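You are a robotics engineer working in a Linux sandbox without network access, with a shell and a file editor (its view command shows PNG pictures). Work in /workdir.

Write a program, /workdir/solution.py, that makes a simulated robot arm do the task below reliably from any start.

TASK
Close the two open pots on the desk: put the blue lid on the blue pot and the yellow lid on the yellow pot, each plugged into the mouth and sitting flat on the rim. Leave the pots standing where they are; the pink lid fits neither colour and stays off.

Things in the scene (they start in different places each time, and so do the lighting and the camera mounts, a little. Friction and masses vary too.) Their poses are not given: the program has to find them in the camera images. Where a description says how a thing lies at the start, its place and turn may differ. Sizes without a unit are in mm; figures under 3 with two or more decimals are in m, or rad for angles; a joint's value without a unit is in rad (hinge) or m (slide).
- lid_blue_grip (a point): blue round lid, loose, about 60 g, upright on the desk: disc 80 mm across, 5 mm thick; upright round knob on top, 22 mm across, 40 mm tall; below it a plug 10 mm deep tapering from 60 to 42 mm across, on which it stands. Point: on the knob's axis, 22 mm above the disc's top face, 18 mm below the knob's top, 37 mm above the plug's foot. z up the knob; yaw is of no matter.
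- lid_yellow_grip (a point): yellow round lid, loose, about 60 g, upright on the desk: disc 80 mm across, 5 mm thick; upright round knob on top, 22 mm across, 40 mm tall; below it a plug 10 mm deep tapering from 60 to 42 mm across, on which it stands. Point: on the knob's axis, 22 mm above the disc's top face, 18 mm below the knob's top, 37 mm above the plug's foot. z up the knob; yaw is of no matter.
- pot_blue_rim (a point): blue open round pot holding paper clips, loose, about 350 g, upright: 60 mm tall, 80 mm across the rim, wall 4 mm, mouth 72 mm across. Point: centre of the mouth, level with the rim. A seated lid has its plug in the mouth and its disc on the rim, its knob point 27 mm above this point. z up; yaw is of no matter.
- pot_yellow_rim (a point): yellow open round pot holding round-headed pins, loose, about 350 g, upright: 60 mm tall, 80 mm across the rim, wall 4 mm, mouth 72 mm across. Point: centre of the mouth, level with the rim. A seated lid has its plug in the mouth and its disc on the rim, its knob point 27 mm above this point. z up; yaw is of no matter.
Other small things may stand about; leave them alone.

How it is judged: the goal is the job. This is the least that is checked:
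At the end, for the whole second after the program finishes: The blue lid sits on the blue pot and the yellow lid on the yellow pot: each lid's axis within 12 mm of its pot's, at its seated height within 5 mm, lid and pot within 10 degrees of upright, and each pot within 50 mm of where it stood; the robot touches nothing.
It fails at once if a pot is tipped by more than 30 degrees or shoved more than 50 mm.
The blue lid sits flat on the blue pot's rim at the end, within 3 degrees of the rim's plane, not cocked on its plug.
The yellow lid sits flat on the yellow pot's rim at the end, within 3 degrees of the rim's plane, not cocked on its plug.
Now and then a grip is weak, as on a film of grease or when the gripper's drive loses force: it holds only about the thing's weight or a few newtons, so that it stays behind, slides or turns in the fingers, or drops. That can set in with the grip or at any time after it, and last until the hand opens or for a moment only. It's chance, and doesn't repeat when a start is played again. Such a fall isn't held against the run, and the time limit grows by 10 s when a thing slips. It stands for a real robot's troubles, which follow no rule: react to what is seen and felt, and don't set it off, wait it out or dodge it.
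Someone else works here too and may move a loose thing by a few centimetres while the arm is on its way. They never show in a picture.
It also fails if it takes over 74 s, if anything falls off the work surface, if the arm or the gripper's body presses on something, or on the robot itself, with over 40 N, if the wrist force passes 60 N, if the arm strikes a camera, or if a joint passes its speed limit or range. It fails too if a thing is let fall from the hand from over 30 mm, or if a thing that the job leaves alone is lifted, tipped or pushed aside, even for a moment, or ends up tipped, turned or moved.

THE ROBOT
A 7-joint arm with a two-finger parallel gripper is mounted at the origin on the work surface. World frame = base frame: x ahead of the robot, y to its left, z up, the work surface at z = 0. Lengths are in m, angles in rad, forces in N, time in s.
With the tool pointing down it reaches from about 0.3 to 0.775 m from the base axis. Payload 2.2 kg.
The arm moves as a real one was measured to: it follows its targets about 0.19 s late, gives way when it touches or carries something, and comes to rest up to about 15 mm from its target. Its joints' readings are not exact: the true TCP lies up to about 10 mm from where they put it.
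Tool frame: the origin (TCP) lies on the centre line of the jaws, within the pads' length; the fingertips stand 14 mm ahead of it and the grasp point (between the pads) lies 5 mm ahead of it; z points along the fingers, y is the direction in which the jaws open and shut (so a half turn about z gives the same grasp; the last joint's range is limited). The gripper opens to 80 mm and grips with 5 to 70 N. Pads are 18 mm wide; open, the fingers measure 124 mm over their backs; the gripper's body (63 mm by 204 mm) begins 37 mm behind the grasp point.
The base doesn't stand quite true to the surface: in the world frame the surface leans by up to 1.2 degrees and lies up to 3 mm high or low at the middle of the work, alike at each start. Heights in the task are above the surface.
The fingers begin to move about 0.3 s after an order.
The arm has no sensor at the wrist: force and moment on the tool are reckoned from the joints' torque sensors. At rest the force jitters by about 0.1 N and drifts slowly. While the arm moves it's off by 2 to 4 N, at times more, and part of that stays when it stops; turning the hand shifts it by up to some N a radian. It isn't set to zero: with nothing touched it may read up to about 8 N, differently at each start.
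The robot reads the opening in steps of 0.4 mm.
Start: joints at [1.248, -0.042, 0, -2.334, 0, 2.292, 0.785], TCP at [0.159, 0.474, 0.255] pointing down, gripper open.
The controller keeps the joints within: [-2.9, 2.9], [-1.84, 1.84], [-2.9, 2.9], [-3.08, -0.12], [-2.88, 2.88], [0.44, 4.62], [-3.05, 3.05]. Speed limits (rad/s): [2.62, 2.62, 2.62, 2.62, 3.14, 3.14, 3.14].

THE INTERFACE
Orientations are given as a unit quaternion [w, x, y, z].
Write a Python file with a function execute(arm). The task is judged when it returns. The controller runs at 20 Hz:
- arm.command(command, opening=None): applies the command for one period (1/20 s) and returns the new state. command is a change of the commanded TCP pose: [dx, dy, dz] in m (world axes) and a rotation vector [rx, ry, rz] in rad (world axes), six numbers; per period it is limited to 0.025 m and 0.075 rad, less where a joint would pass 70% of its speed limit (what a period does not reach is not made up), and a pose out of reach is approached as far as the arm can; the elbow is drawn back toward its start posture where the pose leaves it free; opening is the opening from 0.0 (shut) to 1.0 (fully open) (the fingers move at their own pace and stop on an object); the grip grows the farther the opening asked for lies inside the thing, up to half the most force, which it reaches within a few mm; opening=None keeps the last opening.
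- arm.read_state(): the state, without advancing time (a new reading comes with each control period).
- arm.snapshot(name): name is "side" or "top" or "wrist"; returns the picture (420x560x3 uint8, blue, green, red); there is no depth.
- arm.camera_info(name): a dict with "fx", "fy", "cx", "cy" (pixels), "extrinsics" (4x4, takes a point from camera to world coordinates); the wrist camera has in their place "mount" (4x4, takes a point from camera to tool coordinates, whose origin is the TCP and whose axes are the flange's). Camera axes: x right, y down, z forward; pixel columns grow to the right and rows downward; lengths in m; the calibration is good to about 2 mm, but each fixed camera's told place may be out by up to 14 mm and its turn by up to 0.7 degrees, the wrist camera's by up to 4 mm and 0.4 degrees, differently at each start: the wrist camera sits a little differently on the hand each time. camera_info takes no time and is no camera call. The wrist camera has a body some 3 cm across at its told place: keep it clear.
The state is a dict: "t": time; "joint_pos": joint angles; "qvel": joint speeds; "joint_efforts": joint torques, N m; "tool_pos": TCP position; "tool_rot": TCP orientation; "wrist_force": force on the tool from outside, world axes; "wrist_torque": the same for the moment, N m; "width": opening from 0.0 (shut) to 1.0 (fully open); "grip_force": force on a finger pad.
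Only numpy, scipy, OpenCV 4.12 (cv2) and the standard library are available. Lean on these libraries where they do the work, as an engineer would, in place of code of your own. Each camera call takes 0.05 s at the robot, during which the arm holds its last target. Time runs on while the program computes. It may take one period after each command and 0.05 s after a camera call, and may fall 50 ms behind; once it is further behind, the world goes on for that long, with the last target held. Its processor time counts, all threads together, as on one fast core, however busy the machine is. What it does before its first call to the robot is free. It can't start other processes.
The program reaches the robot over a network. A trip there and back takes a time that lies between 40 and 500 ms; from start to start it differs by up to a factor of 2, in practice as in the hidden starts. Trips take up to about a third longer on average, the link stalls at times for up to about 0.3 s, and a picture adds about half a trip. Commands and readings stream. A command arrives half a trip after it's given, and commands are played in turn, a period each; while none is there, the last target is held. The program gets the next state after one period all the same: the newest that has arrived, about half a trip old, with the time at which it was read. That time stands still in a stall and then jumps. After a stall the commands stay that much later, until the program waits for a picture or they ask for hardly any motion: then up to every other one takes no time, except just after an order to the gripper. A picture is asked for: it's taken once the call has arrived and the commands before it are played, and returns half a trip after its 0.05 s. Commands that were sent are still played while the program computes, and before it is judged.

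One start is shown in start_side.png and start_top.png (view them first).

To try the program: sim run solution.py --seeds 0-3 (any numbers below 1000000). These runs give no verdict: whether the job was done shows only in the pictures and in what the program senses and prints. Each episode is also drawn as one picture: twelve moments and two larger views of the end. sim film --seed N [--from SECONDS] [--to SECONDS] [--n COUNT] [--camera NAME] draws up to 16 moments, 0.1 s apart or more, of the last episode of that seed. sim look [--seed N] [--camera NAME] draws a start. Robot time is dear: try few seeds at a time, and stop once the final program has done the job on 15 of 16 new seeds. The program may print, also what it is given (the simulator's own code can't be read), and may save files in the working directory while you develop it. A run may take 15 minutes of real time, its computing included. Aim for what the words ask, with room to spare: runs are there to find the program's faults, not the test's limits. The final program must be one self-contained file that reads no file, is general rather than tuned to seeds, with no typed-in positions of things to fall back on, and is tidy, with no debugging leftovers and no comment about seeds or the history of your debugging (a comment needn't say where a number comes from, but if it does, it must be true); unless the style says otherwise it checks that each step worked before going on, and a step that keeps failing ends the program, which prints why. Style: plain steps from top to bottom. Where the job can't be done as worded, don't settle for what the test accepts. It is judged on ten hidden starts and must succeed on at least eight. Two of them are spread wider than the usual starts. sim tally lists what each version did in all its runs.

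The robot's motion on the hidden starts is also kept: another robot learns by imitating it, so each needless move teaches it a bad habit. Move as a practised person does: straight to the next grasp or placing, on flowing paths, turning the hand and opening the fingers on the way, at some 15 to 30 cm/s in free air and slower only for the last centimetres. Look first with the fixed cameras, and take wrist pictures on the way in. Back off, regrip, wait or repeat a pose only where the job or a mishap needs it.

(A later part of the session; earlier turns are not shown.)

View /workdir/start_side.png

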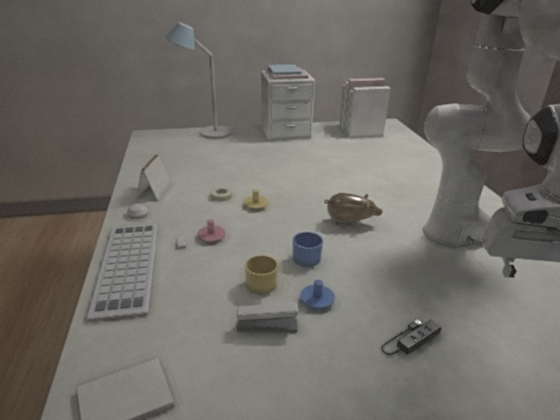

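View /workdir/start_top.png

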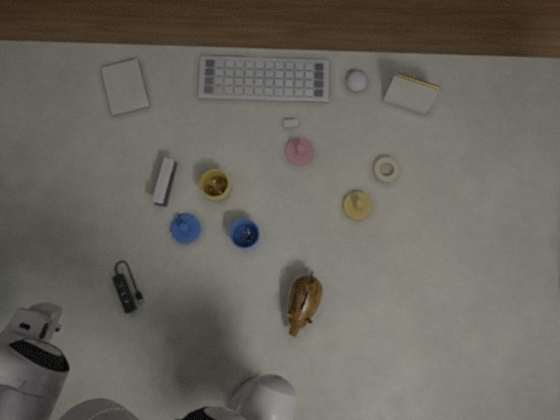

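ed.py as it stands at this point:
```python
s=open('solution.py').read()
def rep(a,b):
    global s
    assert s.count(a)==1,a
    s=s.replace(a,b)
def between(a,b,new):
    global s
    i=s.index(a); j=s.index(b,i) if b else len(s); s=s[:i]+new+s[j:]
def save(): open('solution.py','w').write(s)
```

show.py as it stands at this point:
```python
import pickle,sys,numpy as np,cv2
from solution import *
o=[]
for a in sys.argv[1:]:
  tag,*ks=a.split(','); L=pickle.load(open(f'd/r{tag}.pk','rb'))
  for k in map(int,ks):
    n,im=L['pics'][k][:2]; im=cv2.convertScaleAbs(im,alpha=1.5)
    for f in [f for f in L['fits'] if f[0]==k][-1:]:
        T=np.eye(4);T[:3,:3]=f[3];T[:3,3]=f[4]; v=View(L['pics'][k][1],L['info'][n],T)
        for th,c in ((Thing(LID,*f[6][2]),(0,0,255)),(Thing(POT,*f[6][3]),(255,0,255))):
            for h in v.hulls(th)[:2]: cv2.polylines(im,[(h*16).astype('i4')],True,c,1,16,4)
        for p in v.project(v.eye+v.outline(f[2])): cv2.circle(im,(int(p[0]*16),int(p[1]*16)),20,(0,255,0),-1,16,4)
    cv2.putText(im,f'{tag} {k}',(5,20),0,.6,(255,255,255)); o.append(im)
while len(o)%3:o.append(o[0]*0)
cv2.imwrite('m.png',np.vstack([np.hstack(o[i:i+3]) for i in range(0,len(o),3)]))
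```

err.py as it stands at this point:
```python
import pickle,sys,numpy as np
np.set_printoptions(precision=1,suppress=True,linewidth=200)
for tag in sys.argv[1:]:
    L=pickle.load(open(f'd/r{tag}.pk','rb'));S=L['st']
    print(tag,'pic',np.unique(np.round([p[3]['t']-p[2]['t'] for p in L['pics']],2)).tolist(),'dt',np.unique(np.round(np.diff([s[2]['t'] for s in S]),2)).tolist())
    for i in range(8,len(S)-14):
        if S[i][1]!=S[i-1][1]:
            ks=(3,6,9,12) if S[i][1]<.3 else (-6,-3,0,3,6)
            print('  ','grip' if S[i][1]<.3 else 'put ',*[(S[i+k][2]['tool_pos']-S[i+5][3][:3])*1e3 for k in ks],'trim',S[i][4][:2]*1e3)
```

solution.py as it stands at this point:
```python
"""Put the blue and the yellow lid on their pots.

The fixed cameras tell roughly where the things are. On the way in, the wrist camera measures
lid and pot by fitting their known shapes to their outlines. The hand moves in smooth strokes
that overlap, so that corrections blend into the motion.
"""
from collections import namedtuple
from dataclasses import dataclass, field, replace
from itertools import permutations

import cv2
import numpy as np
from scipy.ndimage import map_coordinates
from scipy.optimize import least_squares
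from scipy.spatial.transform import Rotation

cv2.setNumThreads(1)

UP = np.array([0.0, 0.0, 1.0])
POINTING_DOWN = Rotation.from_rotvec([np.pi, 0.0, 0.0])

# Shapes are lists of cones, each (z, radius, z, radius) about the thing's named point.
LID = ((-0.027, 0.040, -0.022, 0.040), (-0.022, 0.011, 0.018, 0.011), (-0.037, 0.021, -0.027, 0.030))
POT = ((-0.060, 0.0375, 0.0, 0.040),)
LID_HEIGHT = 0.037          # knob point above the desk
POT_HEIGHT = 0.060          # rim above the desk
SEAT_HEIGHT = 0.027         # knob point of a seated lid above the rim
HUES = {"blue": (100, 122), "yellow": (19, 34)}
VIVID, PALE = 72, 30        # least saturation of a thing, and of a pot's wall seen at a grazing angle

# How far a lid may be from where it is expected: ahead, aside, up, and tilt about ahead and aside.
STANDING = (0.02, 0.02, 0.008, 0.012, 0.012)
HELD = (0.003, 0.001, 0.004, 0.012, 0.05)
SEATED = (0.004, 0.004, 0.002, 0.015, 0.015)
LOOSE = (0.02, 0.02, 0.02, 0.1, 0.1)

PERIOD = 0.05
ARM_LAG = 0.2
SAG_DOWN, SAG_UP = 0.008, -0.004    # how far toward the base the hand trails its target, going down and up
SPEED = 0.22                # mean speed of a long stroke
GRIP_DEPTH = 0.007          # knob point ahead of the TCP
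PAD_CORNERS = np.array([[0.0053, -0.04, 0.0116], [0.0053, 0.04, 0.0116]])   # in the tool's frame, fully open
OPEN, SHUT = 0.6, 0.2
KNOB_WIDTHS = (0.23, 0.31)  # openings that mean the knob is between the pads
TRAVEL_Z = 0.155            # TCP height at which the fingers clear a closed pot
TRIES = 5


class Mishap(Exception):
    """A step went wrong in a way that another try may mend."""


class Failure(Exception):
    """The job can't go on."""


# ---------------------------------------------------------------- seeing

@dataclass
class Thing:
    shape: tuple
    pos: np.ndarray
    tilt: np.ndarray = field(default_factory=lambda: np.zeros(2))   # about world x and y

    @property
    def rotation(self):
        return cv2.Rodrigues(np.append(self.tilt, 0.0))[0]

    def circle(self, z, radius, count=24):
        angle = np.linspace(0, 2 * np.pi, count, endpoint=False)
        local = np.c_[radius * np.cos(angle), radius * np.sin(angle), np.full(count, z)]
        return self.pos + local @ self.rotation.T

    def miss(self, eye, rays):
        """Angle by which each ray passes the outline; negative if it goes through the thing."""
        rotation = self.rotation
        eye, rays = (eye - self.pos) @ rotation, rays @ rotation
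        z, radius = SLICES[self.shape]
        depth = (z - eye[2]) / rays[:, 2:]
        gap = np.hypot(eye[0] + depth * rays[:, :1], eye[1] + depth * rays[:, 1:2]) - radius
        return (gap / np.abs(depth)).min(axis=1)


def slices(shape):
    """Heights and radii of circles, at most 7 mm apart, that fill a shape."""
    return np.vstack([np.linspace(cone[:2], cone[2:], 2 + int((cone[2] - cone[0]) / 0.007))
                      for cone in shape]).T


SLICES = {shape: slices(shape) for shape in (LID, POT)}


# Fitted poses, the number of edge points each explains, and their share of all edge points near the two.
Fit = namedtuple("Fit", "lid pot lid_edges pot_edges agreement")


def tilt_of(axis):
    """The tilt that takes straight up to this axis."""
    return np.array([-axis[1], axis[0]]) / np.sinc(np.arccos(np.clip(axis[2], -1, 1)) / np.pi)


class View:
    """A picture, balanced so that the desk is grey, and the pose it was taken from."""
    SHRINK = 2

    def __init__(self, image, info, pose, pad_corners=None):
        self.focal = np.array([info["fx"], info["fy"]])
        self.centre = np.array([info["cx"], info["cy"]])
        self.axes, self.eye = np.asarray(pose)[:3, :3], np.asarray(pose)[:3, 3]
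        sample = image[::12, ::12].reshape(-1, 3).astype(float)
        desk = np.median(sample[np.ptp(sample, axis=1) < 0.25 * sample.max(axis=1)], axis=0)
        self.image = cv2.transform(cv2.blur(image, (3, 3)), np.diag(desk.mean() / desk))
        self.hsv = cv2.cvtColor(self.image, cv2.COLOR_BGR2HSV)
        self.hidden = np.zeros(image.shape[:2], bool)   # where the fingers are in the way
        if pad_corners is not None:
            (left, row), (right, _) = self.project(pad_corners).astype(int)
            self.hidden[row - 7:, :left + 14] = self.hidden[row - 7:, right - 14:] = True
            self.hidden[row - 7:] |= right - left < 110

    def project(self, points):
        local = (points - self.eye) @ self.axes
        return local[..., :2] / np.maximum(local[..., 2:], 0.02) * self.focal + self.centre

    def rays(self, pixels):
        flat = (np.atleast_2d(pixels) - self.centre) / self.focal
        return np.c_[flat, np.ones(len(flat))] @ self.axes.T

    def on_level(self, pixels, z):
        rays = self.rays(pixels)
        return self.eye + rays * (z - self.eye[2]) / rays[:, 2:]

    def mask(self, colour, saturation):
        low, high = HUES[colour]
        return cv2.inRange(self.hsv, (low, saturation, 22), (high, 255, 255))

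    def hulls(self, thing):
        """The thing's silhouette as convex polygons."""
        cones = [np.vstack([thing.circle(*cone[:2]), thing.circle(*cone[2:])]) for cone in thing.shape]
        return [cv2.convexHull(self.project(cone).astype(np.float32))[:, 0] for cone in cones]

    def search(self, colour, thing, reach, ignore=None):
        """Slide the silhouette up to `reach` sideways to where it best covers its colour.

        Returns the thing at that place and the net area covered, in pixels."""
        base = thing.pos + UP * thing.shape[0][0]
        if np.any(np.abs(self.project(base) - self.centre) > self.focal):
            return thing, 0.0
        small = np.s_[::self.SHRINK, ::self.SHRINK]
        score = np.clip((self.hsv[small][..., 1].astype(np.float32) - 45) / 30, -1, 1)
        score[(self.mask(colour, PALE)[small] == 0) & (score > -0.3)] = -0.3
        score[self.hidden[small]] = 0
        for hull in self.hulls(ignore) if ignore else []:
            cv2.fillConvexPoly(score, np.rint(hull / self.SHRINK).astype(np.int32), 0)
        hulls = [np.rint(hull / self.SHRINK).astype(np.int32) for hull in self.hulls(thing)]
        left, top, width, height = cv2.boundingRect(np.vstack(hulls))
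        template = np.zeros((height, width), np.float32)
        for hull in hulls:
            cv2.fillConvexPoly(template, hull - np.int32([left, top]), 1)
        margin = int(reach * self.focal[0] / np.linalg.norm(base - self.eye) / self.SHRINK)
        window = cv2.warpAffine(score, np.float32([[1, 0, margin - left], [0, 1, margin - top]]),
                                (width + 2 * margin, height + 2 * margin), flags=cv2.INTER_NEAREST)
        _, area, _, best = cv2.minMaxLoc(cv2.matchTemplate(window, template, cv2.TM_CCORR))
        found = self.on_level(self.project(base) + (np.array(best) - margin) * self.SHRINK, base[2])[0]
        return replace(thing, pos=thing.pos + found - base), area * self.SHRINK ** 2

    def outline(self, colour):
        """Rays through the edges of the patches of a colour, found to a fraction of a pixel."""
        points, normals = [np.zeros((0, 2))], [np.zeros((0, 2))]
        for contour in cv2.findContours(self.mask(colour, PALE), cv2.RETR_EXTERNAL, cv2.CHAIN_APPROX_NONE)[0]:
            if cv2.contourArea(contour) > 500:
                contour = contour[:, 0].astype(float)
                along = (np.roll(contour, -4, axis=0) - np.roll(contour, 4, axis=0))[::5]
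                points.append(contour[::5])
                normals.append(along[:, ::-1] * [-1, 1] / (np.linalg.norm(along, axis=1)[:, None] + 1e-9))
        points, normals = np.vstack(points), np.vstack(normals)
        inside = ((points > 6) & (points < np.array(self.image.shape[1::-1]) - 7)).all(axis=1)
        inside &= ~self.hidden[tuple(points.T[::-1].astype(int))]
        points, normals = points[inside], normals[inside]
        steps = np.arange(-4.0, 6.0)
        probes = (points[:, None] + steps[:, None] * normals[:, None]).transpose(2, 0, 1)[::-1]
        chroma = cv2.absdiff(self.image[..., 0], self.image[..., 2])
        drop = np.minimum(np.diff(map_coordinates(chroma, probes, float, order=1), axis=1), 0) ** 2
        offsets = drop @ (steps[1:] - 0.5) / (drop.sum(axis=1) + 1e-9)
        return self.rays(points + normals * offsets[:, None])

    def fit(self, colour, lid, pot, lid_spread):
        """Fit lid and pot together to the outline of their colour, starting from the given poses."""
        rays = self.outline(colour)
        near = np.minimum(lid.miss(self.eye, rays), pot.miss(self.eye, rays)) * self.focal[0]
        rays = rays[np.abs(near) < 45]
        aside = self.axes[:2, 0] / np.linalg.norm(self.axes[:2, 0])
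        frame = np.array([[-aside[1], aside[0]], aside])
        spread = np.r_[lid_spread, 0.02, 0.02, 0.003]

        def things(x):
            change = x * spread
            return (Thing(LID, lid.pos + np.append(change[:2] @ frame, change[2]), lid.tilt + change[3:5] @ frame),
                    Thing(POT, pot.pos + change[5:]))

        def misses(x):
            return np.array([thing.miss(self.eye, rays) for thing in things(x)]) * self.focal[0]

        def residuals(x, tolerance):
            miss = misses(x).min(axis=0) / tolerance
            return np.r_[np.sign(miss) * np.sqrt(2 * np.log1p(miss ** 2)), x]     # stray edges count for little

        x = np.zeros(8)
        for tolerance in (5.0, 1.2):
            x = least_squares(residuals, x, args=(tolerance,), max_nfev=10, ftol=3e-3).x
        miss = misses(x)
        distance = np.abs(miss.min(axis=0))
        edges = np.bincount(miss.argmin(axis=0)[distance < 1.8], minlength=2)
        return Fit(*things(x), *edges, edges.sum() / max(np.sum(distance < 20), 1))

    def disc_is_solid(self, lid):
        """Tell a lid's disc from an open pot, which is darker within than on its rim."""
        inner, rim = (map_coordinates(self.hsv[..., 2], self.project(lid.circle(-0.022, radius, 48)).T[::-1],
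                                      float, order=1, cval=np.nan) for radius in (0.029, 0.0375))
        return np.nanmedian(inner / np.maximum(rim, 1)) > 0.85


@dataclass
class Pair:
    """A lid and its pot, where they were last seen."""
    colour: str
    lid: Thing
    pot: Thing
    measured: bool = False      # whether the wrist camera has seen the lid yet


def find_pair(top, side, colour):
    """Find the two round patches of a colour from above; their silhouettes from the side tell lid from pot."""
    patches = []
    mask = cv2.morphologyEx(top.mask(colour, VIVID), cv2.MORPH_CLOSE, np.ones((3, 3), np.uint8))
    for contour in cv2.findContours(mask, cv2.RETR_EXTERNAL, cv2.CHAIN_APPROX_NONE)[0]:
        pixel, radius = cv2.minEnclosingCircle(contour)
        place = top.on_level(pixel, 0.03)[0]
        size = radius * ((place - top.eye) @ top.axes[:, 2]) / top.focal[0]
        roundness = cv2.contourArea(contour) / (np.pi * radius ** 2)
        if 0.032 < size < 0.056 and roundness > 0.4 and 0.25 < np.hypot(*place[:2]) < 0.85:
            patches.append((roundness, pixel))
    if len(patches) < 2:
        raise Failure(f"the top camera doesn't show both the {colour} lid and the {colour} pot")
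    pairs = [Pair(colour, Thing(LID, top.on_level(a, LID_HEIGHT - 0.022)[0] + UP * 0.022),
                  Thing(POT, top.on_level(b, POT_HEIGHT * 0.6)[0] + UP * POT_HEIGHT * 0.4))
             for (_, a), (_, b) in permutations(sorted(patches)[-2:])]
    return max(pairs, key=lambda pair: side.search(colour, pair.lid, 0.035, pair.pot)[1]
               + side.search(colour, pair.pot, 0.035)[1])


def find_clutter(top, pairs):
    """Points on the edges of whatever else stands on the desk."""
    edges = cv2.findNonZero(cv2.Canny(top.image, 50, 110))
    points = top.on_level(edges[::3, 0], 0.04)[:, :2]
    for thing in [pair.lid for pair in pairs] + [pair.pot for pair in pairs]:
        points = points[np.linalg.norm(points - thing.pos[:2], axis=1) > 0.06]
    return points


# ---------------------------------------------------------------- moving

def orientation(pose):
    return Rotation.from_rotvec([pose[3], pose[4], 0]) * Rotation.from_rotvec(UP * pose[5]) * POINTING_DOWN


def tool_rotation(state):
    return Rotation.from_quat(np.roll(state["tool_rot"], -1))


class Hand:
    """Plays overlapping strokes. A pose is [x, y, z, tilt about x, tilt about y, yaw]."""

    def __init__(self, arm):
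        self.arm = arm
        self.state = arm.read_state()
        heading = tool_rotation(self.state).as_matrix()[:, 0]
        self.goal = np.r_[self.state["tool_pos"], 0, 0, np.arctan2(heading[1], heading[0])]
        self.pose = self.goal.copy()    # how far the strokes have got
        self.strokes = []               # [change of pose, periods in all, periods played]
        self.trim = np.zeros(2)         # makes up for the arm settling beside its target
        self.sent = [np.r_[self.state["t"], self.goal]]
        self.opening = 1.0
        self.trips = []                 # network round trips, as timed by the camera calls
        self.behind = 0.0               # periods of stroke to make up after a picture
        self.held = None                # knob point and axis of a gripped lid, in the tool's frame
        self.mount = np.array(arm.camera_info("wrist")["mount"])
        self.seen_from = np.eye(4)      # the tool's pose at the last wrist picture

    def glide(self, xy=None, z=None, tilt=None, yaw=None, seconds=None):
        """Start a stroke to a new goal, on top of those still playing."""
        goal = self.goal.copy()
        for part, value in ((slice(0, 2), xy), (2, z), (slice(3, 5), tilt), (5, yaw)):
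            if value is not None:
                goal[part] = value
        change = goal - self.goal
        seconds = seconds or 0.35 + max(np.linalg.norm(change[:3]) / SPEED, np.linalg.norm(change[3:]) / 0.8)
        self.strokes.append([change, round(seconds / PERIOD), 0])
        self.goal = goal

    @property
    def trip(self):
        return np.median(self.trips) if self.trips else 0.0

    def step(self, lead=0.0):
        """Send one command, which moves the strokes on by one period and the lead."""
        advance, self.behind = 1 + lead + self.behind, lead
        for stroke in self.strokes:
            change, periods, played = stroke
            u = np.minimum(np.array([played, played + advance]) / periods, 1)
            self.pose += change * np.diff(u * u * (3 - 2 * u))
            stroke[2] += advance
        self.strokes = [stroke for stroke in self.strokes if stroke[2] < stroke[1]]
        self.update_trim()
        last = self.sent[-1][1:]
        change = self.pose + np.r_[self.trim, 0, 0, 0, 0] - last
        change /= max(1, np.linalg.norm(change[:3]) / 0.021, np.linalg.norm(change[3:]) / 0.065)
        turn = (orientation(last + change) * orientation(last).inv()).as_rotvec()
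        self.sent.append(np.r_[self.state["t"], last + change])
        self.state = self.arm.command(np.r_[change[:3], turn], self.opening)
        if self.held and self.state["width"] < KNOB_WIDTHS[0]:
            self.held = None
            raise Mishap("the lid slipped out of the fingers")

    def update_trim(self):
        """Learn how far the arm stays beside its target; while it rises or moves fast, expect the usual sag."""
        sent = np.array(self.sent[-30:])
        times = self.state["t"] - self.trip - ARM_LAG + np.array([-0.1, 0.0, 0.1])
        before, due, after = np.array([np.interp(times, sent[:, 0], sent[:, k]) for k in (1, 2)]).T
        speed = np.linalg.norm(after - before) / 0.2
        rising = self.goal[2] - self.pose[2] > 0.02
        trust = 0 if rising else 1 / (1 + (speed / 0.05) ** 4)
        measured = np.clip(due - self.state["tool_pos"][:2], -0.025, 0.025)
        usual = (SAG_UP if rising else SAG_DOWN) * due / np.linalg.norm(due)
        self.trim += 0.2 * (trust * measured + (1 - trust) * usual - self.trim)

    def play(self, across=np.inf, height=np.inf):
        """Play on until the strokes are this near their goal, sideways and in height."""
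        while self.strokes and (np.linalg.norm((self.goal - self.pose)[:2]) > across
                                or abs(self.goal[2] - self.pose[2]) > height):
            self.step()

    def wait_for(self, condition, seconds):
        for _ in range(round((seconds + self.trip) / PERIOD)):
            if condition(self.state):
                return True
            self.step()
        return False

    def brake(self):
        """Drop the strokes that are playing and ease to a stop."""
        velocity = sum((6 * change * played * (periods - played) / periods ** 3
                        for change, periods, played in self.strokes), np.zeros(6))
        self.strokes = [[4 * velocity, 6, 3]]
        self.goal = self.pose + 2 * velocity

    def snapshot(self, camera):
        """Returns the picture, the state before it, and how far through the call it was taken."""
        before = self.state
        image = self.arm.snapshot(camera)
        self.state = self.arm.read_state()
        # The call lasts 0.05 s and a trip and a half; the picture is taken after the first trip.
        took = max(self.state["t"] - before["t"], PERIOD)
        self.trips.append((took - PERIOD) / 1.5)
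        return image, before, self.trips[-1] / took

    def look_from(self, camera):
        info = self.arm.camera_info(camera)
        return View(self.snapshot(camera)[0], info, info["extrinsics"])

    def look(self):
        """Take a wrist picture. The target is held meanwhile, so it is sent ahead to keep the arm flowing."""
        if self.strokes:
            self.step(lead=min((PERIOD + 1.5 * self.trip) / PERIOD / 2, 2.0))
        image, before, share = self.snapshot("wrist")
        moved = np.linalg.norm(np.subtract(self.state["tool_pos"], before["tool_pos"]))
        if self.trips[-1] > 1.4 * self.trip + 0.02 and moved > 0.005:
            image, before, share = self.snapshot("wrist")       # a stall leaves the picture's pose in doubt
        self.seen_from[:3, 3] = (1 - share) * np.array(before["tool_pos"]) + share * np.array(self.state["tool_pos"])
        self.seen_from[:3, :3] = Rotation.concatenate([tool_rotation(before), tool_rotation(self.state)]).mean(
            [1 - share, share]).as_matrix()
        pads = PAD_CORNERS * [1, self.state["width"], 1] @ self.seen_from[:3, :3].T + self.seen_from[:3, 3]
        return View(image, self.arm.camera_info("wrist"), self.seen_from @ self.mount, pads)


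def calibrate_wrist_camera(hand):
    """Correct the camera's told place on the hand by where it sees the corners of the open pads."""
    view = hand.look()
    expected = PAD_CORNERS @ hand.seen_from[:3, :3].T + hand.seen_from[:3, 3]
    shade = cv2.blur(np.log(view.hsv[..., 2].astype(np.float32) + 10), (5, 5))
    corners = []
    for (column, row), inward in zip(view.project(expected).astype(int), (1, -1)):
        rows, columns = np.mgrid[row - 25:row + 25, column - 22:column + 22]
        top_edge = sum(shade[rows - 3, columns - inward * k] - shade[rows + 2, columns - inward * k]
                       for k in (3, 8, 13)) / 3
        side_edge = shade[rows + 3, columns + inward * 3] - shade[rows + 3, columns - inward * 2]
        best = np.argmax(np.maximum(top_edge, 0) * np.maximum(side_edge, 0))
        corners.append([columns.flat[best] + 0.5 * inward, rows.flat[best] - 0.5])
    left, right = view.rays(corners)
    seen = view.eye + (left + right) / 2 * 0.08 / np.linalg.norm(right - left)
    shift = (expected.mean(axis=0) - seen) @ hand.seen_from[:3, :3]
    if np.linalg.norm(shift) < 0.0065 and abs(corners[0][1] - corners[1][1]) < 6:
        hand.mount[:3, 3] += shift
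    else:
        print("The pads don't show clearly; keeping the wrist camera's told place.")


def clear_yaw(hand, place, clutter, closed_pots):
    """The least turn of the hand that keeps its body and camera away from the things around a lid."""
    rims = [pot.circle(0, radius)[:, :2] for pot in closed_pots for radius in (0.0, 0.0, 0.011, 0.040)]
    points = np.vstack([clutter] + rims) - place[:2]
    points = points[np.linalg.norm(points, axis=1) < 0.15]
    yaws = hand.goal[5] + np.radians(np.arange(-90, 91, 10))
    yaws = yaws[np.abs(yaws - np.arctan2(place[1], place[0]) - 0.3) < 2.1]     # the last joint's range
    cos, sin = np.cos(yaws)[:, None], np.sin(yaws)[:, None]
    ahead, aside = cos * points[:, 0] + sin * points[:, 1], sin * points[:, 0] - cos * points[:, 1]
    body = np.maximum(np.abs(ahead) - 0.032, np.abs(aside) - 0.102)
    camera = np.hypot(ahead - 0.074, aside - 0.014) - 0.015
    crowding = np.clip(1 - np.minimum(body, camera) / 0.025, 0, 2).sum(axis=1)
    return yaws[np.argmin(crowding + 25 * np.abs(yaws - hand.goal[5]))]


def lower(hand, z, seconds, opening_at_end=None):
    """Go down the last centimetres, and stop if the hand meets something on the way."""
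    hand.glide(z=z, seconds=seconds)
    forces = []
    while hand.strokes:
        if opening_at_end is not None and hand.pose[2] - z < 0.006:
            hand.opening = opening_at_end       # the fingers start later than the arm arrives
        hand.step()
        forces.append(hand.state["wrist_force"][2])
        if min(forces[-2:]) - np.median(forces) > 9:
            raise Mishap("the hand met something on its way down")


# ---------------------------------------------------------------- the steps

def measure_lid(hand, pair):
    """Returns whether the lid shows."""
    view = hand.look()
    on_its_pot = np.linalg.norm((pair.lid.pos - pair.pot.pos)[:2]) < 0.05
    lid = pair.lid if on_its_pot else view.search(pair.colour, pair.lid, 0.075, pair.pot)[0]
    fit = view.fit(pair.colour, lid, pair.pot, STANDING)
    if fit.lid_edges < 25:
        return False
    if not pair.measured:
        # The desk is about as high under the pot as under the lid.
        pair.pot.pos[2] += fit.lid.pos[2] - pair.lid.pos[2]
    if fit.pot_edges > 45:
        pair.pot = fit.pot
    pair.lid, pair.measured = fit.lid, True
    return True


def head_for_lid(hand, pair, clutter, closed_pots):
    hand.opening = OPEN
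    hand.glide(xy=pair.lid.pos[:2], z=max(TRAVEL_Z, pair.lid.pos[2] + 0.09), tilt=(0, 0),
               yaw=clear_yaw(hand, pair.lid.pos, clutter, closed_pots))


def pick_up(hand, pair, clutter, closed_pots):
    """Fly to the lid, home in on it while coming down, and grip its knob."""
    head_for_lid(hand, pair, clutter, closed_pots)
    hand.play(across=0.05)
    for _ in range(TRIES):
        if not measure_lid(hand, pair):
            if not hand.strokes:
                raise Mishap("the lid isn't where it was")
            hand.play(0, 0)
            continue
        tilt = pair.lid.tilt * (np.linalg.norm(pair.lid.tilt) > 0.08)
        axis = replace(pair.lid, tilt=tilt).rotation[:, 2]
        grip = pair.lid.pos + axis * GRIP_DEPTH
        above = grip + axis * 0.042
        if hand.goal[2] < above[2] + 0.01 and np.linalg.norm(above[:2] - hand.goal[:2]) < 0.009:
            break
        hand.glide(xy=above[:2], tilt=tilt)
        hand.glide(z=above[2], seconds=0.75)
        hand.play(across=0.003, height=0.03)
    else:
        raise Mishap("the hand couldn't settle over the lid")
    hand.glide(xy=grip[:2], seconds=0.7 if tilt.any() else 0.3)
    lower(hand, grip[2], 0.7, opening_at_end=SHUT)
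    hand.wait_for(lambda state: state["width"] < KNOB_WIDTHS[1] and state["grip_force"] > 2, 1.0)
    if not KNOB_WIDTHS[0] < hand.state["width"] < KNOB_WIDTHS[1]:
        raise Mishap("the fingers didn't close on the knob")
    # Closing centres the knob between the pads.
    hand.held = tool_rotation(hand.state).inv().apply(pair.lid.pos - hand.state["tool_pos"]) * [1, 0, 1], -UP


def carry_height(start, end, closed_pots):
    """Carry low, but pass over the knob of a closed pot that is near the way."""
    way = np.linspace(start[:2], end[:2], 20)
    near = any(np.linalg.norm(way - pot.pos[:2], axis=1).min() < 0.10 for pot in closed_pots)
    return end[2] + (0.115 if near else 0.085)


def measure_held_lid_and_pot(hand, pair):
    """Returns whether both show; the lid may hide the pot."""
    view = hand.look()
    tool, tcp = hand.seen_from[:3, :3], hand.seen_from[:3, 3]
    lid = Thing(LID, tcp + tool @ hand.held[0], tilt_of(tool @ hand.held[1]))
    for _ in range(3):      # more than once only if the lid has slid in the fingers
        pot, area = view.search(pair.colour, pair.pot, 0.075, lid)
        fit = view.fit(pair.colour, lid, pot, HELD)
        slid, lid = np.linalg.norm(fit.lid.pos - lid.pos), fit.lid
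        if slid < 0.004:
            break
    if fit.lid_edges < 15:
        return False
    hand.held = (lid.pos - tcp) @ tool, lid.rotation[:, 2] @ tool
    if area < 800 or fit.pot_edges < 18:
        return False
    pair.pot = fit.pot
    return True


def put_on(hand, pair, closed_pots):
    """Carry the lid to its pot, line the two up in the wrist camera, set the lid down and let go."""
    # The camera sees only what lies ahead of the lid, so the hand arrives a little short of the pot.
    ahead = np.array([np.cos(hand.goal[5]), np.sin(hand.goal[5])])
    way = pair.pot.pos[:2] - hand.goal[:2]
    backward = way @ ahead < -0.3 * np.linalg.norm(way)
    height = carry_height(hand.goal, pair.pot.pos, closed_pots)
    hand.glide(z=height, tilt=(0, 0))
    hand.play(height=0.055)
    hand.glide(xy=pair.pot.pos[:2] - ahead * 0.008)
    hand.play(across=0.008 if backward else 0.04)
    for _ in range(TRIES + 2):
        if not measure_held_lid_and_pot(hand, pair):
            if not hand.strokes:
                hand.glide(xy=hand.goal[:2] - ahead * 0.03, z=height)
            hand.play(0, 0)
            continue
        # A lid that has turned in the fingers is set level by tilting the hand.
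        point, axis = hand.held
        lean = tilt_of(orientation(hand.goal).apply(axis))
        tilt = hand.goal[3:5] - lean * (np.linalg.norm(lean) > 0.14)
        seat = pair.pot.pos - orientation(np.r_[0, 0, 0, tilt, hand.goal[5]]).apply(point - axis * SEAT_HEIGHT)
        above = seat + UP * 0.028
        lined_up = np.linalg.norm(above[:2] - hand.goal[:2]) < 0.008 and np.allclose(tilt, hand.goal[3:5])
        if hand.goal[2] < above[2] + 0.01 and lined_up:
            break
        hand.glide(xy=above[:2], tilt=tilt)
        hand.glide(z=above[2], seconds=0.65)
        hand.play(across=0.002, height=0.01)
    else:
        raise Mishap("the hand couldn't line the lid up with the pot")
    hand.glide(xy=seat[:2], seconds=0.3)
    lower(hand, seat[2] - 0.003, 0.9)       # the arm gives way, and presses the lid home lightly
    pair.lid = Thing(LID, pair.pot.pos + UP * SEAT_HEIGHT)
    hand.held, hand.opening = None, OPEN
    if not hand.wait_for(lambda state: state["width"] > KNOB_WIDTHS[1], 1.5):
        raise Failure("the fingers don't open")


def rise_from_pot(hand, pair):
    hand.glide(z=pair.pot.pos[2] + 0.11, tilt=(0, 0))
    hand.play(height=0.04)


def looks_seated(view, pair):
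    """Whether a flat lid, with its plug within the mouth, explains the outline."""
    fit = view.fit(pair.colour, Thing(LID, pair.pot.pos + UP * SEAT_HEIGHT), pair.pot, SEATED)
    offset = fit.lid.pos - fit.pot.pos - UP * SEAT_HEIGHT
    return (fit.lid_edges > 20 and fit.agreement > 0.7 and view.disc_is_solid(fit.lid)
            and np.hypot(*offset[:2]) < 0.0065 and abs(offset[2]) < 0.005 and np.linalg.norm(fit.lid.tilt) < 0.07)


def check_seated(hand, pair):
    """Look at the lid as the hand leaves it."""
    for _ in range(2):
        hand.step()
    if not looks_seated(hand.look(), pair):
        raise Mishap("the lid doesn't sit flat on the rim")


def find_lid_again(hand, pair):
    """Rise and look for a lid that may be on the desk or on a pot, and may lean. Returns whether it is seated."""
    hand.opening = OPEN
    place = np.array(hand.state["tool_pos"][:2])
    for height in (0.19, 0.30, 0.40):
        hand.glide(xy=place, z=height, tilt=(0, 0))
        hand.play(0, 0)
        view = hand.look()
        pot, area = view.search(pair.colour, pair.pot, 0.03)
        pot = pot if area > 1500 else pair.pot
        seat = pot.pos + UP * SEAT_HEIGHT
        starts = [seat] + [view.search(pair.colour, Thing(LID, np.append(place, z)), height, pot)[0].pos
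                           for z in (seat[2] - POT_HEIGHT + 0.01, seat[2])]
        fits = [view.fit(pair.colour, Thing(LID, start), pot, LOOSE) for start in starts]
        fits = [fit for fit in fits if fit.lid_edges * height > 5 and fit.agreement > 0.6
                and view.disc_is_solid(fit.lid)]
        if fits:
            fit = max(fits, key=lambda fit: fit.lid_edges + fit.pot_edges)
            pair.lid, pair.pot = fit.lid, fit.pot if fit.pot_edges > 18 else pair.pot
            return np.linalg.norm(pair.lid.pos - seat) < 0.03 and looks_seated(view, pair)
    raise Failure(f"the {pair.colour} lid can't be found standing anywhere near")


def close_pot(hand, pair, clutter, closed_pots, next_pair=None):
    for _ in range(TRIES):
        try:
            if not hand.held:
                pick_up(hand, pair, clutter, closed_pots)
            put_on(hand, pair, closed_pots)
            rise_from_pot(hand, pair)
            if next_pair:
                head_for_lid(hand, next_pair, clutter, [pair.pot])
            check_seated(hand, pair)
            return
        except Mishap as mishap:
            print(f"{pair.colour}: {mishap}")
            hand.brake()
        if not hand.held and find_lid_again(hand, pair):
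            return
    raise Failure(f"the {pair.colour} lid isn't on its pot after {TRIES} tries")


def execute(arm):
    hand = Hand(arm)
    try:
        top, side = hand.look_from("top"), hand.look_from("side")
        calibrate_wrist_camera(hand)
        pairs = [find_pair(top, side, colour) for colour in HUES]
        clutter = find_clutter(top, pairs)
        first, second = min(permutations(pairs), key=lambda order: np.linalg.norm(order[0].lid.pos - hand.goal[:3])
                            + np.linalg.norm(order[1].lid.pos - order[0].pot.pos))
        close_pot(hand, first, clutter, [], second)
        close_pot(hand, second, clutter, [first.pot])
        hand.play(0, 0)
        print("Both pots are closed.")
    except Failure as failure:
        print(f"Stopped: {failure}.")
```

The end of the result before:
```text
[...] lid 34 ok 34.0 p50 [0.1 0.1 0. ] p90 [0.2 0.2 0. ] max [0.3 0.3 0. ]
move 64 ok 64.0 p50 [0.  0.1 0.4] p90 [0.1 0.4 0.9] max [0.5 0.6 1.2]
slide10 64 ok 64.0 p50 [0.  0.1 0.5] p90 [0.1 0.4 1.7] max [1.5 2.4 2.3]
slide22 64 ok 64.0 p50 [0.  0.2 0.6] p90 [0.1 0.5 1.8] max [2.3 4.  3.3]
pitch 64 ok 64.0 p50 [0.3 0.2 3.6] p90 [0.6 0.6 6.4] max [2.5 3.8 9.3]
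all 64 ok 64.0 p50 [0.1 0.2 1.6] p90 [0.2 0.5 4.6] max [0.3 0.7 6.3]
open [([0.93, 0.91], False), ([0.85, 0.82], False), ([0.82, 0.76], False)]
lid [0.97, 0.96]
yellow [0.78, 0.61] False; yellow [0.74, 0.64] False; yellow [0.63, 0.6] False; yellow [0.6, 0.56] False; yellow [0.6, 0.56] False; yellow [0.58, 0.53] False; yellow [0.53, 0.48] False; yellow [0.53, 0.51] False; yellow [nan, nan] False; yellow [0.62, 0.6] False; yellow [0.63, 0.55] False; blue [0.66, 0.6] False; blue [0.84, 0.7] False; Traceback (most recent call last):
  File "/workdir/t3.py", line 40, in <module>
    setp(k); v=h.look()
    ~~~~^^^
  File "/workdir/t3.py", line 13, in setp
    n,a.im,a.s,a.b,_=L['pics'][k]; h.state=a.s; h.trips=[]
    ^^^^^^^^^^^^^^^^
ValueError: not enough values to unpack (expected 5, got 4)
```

```bash
cd /workdir; python3 - <<'E'
from ed import *
between("        inner, rim = (","@dataclass\nclass Pair",'''        inner, rim = (map_coordinates(self.hsv[..., 2], self.project(lid.circle(-0.022, radius, 48)).T[::-1],
                                      float, order=1) for radius in (0.029, 0.037))
        return np.median(np.abs(inner / np.maximum(rim, 1) - 1)) < 0.06


''')
rep("Tell a lid's disc from an open pot, which is darker within than on its rim.","Tell a lid's evenly lit disc from an open pot, whose inside is shaded unlike its rim.")
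save()
E
cat > fault.py <<'E'
_cmd=_A.command; _F={'n':0}
def _c(s,c,o=None):
    h=_sys._getframe(1).f_locals.get('self')
    if _FAULT[0]=='drop':
        rem=np.linalg.norm((h.goal-h.pose)[:2])
        if _F['n']==0 and h.held and h.pose[2]>.13 and .005<rem<_FAULT[1]: _F['n']=1
        if _F['n']==1: o=.6
    st=s.a.command(c,o); _LOG['st'].append((np.array(c),o,st,h.pose.copy(),h.trim.copy()))
    if _F['n']==1 and st['width']>.3: _F['n']=2; st=dict(st,width=.2); print('DROP',st['t'],st['tool_pos']*1e3)
    return st
_A.command=_c
_low=lower
def lower(hand,z,seconds,**k):
    if _FAULT[0]=='miss' and hand.held and _F['n']<len(_FAULT[1]) and not _F.get(hand.held and _sys._getframe(1).f_locals['pair'].colour):
        _F[_sys._getframe(1).f_locals['pair'].colour]=1
        hand.glide(xy=hand.goal[:2]+_FAULT[1][_F['n']],seconds=.3); _F['n']+=3-2*1; print('MISS')
    return _low(hand,z,seconds,**k)
E
f(){ (cat solution.py tail.py fault.py; echo "_VERB=1; _FAULT=$2") > devf.py; sim run devf.py --seeds $1; }
f 8 "('drop',.2)"; f 9 "('drop',.15)"; f 10 "('miss',[(.011,0),(0,.021)])"
```

```text
seed 8: ran (23.17 s)
  peaks (forces smoothed over 0.04 s; joint_speed as a share of its limit): {'wrist_N': 7.5, 'joint_speed': 0.26}; upsets: ['lid_blue was moved 16 mm at 2.9 s']
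  printed:
    log 30244
     3.17 #3 measure_l b tcp[559.4 145.4 167.1] lid[614.3 132.4  43.9] [0.3 0.1] pot[425.7  -3.9  62.6] n 75 20 11ms
     3.70 #4 measure_l b tcp[609.1 129.6 132.6] lid[612.2 133.1  40.3] [0.3 0.1] pot[427.6  -4.7  66.9] n 84 0 8ms
    DROP 6.2 [559.6  86.2 146.1]
    blue: the lid slipped out of the fingers
     7.24 #5 find_lid_ b tcp[554.1  84.1 192.3] lid[430.3   1.   91.5] [0.2 0.1] pot[427.8  -3.2  63.5] n 1 43 12ms
     7.24 #5 find_lid_ b tcp[554.1  84.1 192.3] lid[486.5  90.2  41.5] [-0.8 -1.5] pot[427.5  -3.5  62.9] n 70 45 8ms
     7.24 #5 find_lid_ b tcp[554.1  84.1 192.3] lid[486.5  90.2  41.6] [-0.8 -1.5] pot[427.5  -3.5  62.9] n 70 45 12ms
     7.77 #6 measure_l b tcp[546.6  88.  174.5] lid[483.9  91.4  40.5] [-0.8 -1.6] pot[424.6  -2.7  61.6] n 69 38 8ms
     8.35 #7 measure_l b tcp[488.2  91.4 121. ] lid[488.4  90.9  43.6] [-0.6 -1.3] pot[430.1  -3.   65.6] n 88 39 12ms
    10.93 #8 measure_h b tcp[439.6  -0.9 141.6] lid[445.2   9.2 133.5] [ 2. -1.] pot[431.1  -2.   65.2] n 51 28 11ms
    11.41 #9 measure_h b tcp[431.9  -4.5 140.4] lid[430.6  -7.9 132.5] [ 1.7 -0.8] pot[430.4  -3.2  65. ] n 37 52 8ms
    13.45 #10 looks_sea b tcp[435.1   3.4 135.5] lid[430.6  -0.5  97.4] [-1.1  0.2] pot[430.5  -2.2  67.1] n 70 41 14ms
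    14.28 #11 measure_l y tcp[489.7 146.3 163.6] lid[516.8 194.   43.6] [-0. -0.] pot[ 389.4 -215.1   60. ] n 68 0 12ms
    14.82 #12 measure_l y tcp[514.8 194.6 129.4] lid[513.3 193.7  40.5] [ 0.2 -0.5] pot[ 389.4 -215.1   66.6] n 83 0 10ms
    19.01 #13 measure_h y tcp[ 392.6 -211.8  178.3] lid[ 395.8 -202.8  171.9] [ 3.4 -0.9] pot[ 392.6 -214.    66.9] n 50 37 12ms
    19.65 #14 measure_h y tcp[ 395.9 -213.3  143.3] lid[ 393.4 -216.3  149.3] [ 2.7 -1.5] pot[ 391.2 -214.8   65.9] n 42 47 14ms
    21.73 #15 looks_sea y tcp[ 396.2 -214.7  142.6] lid[ 391.9 -215.3   95.5] [-1.5  0.3] pot[ 391.1 -213.8   69.4] n 63 56 14ms
    Both pots are closed.
seed 8 drawn, picture: /workdir/pics/film_15_8.png
1 run
seed 9: ran (27.79 s, 0.21 s of it while the program computed)
  peaks (forces smoothed over 0.04 s; joint_speed as a share of its limit): {'wrist_N': 5.92, 'joint_speed': 0.26}; upsets: ['lid_blue was moved 22 mm at 1.7 s']
  printed:
    log 07839
     1.93 #3 measure_l b tcp[351.4 349.3 176.5] lid[371.2 305.1  46.6] [ 1.3 -0.3] pot[ 583.2 -158.3   60. ] n 67 0 12ms
     2.48 #4 measure_l b tcp[382.8 311.  127.9] lid[370.  305.1  46.2] [ 1.8 -0.9] pot[ 583.2 -158.3   69.6] n 83 0 16ms
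    DROP 6.2333 [535.6 -64.2 157.1]
    blue: the lid slipped out of the fingers
     7.09 #5 find_lid_ b tcp[553.1 -68.7 180.4] lid[ 574.1 -169.    86.3] [-0.2  0.1] pot[ 574.5 -168.5   65.7] n 8 50 16ms
     7.09 #5 find_lid_ b tcp[553.1 -68.7 180.4] lid[572.  -70.1  46.4] [-2.  -7.6] pot[ 574.3 -168.9   64.8] n 68 58 16ms
     7.09 #5 find_lid_ b tcp[553.1 -68.7 180.4] lid[572.  -70.1  46.5] [-2.  -7.6] pot[ 574.3 -168.9   64.8] n 68 58 16ms
     7.34 #6 measure_l b tcp[548.  -63.2 186.2] lid[572.4 -69.1  44.8] [-2.2 -7.3] pot[ 574.7 -167.9   64.7] n 66 51 12ms
     7.90 #7 measure_l b tcp[562.7 -67.6 131.6] lid[572.  -67.7  42.8] [-1.8 -6.6] pot[ 574.4 -165.6   64.2] n 76 50 16ms
    10.46 #8 measure_h b tcp[ 571.5 -162.6  150.4] lid[ 568.7 -149.1  144.1] [-0.1  0.9] pot[ 575.  -166.2   64.3] n 43 40 16ms
    10.97 #9 measure_h b tcp[ 577.5 -166.4  137.6] lid[ 574.8 -168.4  134.2] [1.5 2.6] pot[ 574.5 -166.4   65.6] n 40 48 12ms
    12.93 #10 looks_sea b tcp[ 584.2 -168.2  133.2] lid[ 578.8 -168.6   93. ] [-1.6 -0.2] pot[ 573.7 -166.4   67.4] n 55 59 22ms
    13.47 #11 measure_l y tcp[ 548.9 -210.8  160.7] lid[ 502.8 -260.3   41.3] [-0.6  0.2] pot[709.9 179.4  60. ] n 65 0 8ms
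    14.03 #12 measure_l y tcp[ 506.  -261.4  125.3] lid[ 505.2 -258.1   42.3] [-0.3 -0.6] pot[709.9 179.4  64.3] n 84 0 12ms
    18.09 #13 measure_h y tcp[683.6 140.5 179.4] lid[672.7 123.9 170.7] [ 1.6 -4.3] pot[703.3 171.1  65.3] n 59 80 17ms
    18.70 #14 measure_h y tcp[704.2 172.8 140.5] lid[700.5 172.6 142.2] [ 1.1 -2.6] pot[701.5 171.6  60.7] n 40 46 12ms
    20.66 #15 looks_sea y tcp[710.5 173.8 130.4] lid[703.8 172.3  93.2] [-0.2  0.3] pot[700.8 172.4  66.1] n 74 35 12ms
    yellow: the lid doesn't sit flat on the rim
    21.22 #16 find_lid_ y tcp[707.4 172.8 183.5] lid[706.5 170.3  93.2] [ 3.6 -0.2] pot[703.1 171.3  60.1] n 68 21 11ms
    21.22 #16 find_lid_ y tcp[707.4 172.8 183.5] lid[704.6 172.3  85.8] [-0.   3.1] pot[704.9 170.4  65.4] n 36 46 19ms
    21.22 #16 find_lid_ y tcp[707.4 172.8 183.5] lid[707.  171.2  90.8] [0.8 1.4] pot[703.6 172.1  66. ] n 35 54 12ms
    21.22 #16 looks_sea y tcp[707.4 172.8 183.5] lid[706.6 171.1  92.6] [2.1 0.3] pot[703.  171.3  59.5] n 68 21 12ms
    21.48 #17 measure_l y tcp[707.2 172.7 184.1] lid[706.7 170.3  93.7] [ 3.7 -0.2] pot[703.2 171.1  59.9] n 67 20 10ms
    21.88 #18 measure_l y tcp[700.8 168.9 173.6] lid[705.9 169.9  92.6] [ 3.9 -0.2] pot[702.5 170.9  60.3] n 71 19 12ms
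    23.44 #19 measure_h y tcp[707.6 170.6 101.5] lid[705.4 170.1  94.3] [ 2.2 -2.8] pot[702.5 171.9  65.9] n 34 48 16ms
    23.90 #20 measure_h y tcp[707.3 171.4 131.9] lid[704.5 169.6 118.1] [ 1.8 -4.1] pot[702.6 171.9  64. ] n 39 42 8ms
    25.86 #21 looks_sea y tcp[709.6 173.  133.3] lid[702.  171.3  93.2] [-0.2  0.1] pot[701.6 171.8  66.4] n 62 48 10ms
    yellow: the lid doesn't sit flat on the rim
    26.36 #22 find_lid_ y tcp[707.6 172.6 184. ] lid[705.  171.6  90.4] [-1.3  1.1] pot[704.  170.9  63.2] n 63 24 8ms
    26.36 #22 find_lid_ y tcp[707.6 172.6 184. ] lid[695.  157.5  41.3] [0.1 0.2] pot[704.7 171.   69.2] n 0 87 15ms
    26.36 #22 find_lid_ y tcp[707.6 172.6 184. ] lid[705.  171.6  90.4] [-1.3  1.1] pot[704.  170.9  63.2] n 63 24 16ms
    26.36 #22 looks_sea y tcp[707.6 172.6 184. ] lid[704.5 171.   90.5] [-0.4  0.3] pot[704.1 171.1  64.2] n 57 30 15ms
    Both pots are closed.
seed 9 drawn, picture: /workdir/pics/film_16_9.png
1 run
seed 10: ran (17.18 s)
  peaks (forces smoothed over 0.04 s; joint_speed as a share of its limit): {'wrist_N': 4.88, 'joint_speed': 0.27}
  printed:
    log 12049
     3.07 #3 measure_l b tcp[408.4  70.7 168.1] lid[445.6  18.2  43.2] [-0.1 -0.2] pot[558.7 205.   60. ] n 67 0 12ms
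     3.61 #4 measure_l b tcp[443.8  21.7 132.6] lid[444.3  19.5  43.1] [ 0.8 -0.4] pot[558.7 205.   66.2] n 80 0 14ms
     6.35 #5 measure_h b tcp[530.6 159.5 155.4] lid[516.9 138.5 149.9] [ 2.1 -2.8] pot[565.6 199.2  67.4] n 72 85 17ms
     6.84 #6 measure_h b tcp[565.5 199.  141.7] lid[559.3 193.6 137.9] [ 2.1 -2.4] pot[563.1 198.3  65. ] n 38 51 8ms
    MISS
    DROP 8.1917 [574.6 199.4 100.6]
     8.93 #7 looks_sea b tcp[580.3 199.6 136.1] lid[573.3 196.   94.6] [-0.5 -0.6] pot[568.7 198.4  70.9] n 46 63 19ms
     9.97 #8 measure_l y tcp[605.5  -9.5 160.4] lid[622.4 -67.   43. ] [ 0.8 -0.1] pot[ 541.4 -180.    60.2] n 51 10 12ms
    10.52 #9 measure_l y tcp[618.6 -66.4 129.7] lid[622.2 -65.6  40.3] [ 1.  -0.3] pot[ 547.2 -170.5   68.1] n 81 30 16ms
    13.21 #10 measure_h y tcp[ 552.4 -170.8  143.9] lid[ 559.2 -161.3  138.3] [ 2.4 -1.2] pot[ 548.4 -173.7   69.3] n 50 28 12ms
    13.70 #11 measure_h y tcp[ 547.3 -173.1  142.4] lid[ 546.  -175.8  137.5] [ 1.9 -0.8] pot[ 546.8 -175.2   66.5] n 37 50 12ms
    15.74 #12 looks_sea y tcp[ 551.3 -173.2  136.9] lid[ 545.4 -174.2   95.9] [-1.1  0.7] pot[ 545.7 -174.7   69.1] n 59 50 15ms
    Both pots are closed.
seed 10 drawn, picture: /workdir/pics/film_17_10.png
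1 run
```

```bash
cd /workdir; python3 show.py 07839,5,7,10,14,15,16,21,22 12049,7; python3 err.py 07839 30244 12049
```

View /workdir/m.png

```text
07839 pic [0.12, 0.15, 0.16] dt [0.05, 0.2, 0.21, 0.26, 0.27]
   grip [-0.9 -0.4 10.5] [-1.6 -2.1  2.5] [-1.8 -2.3  0.9] [-1.5 -1.4  1.3] trim [1.8 1.1]
   put  [-83.9 199.2  -1.2] [-68.1 159.3   0.9] [-51.7 120.1   2.1] [-35.4  82.    2.4] [-19.7  45.8   2.4] trim [7.8 1.4]
   grip [-2.6 -0.3 12. ] [-0.3 -0.3  3.2] [ 1.6 -0.2  0.7] [2.8 0.  1.3] trim [ 8.7 -1.9]
   put  [-0.5  1.8 17.4] [-0.5  1.1 10.1] [1.3 0.1 6.7] [ 2.3 -0.4  6.5] [ 2.4 -0.5  6.5] trim [ 7.9 -4.9]
   grip [-1.4  4.2  9.7] [-1.7  2.1  2.7] [-0.6  0.2  1.4] [ 0.9 -0.5  2.3] trim [ 6.  -2.3]
   put  [ 1.7  0.4 20.4] [ 1.4  0.3 11.3] [2.1 0.2 6.9] [2.4 0.2 6.8] [2.5 0.2 6.8] trim [7.4 1.3]
   grip [-6.8 -2.   5.8] [-4.2 -1.3 -0.2] [-0.8 -0.3 -0.2] [1.5 0.5 0.9] trim [4.2 1.6]
   put  [-7.4 -1.9 17.3] [-8.  -2.1  9.5] [-7.  -1.9  3.5] [-3.8 -1.1  3.5] [-1.  -0.5  3.5] trim [5.6 2. ]
30244 pic [0.14, 0.17, 0.18, 0.19] dt [0.05, 0.22, 0.23, 0.24]
   grip [ 0.3  1.  10.8] [0.5 0.6 2.1] [1.2 0.8 0.3] [2.2 1.2 0.8] trim [9.3 1.5]
   put  [ 85.   62.9 -90.8] [ 86.2  63.8 -65.9] [ 82.8  61.5 -36.2] [ 70.2  51.2 -14. ] [50.1 34.4 -5.5] trim [-2.8 -1.1]
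   grip [-3.2 -0.2 14.6] [-1.8  0.3  5.6] [-0.2  0.8  1.8] [1.4 1.1 1.9] trim [5.8 1.9]
   put  [-1.   0.6 20. ] [-1.4  1.1 12.2] [-1.9  1.4  5.4] [-0.7  1.4  5.5] [-0.6  1.3  5.5] trim [ 3.4 -0.7]
   grip [-0.3 -0.3 11.2] [-0.4 -0.1  2.7] [0.6 0.3 0.9] [1.8 0.6 1.6] trim [7.4 1.9]
   put  [ 1.6 -1.6 21.4] [ 0.8 -1.3 13.3] [ 0.2 -0.5  5.8] [ 1.  -0.5  4.4] [ 1.1 -0.5  4.3] trim [ 2.  -3.5]
12049 pic [0.14, 0.19] dt [0.05, 0.24]
   grip [ 0.5  1.4 15.4] [ 0.4 -0.5  5.7] [ 1.  -1.3  1.8] [ 1.8 -0.7  1.6] trim [ 8.  -1.9]
   put  [-0.3  0.7 19.3] [-0.2 -0.1 11.4] [-0.5 -0.2  5.1] [0.4 0.3 4.8] [0.5 0.3 4.8] trim [8.3 1.8]
   grip [ 0.5  2.2 14.2] [0.6 0.9 3.8] [1.2 0.1 0.3] [ 2.3 -0.1  0.9] trim [ 9.8 -0.8]
   put  [-0.4  1.8 20.5] [-0.9  1.4 12. ] [-1.5  0.9  4.7] [-0.9  0.7  2.9] [-0.9  0.7  2.8] trim [ 3.  -3.9]
```

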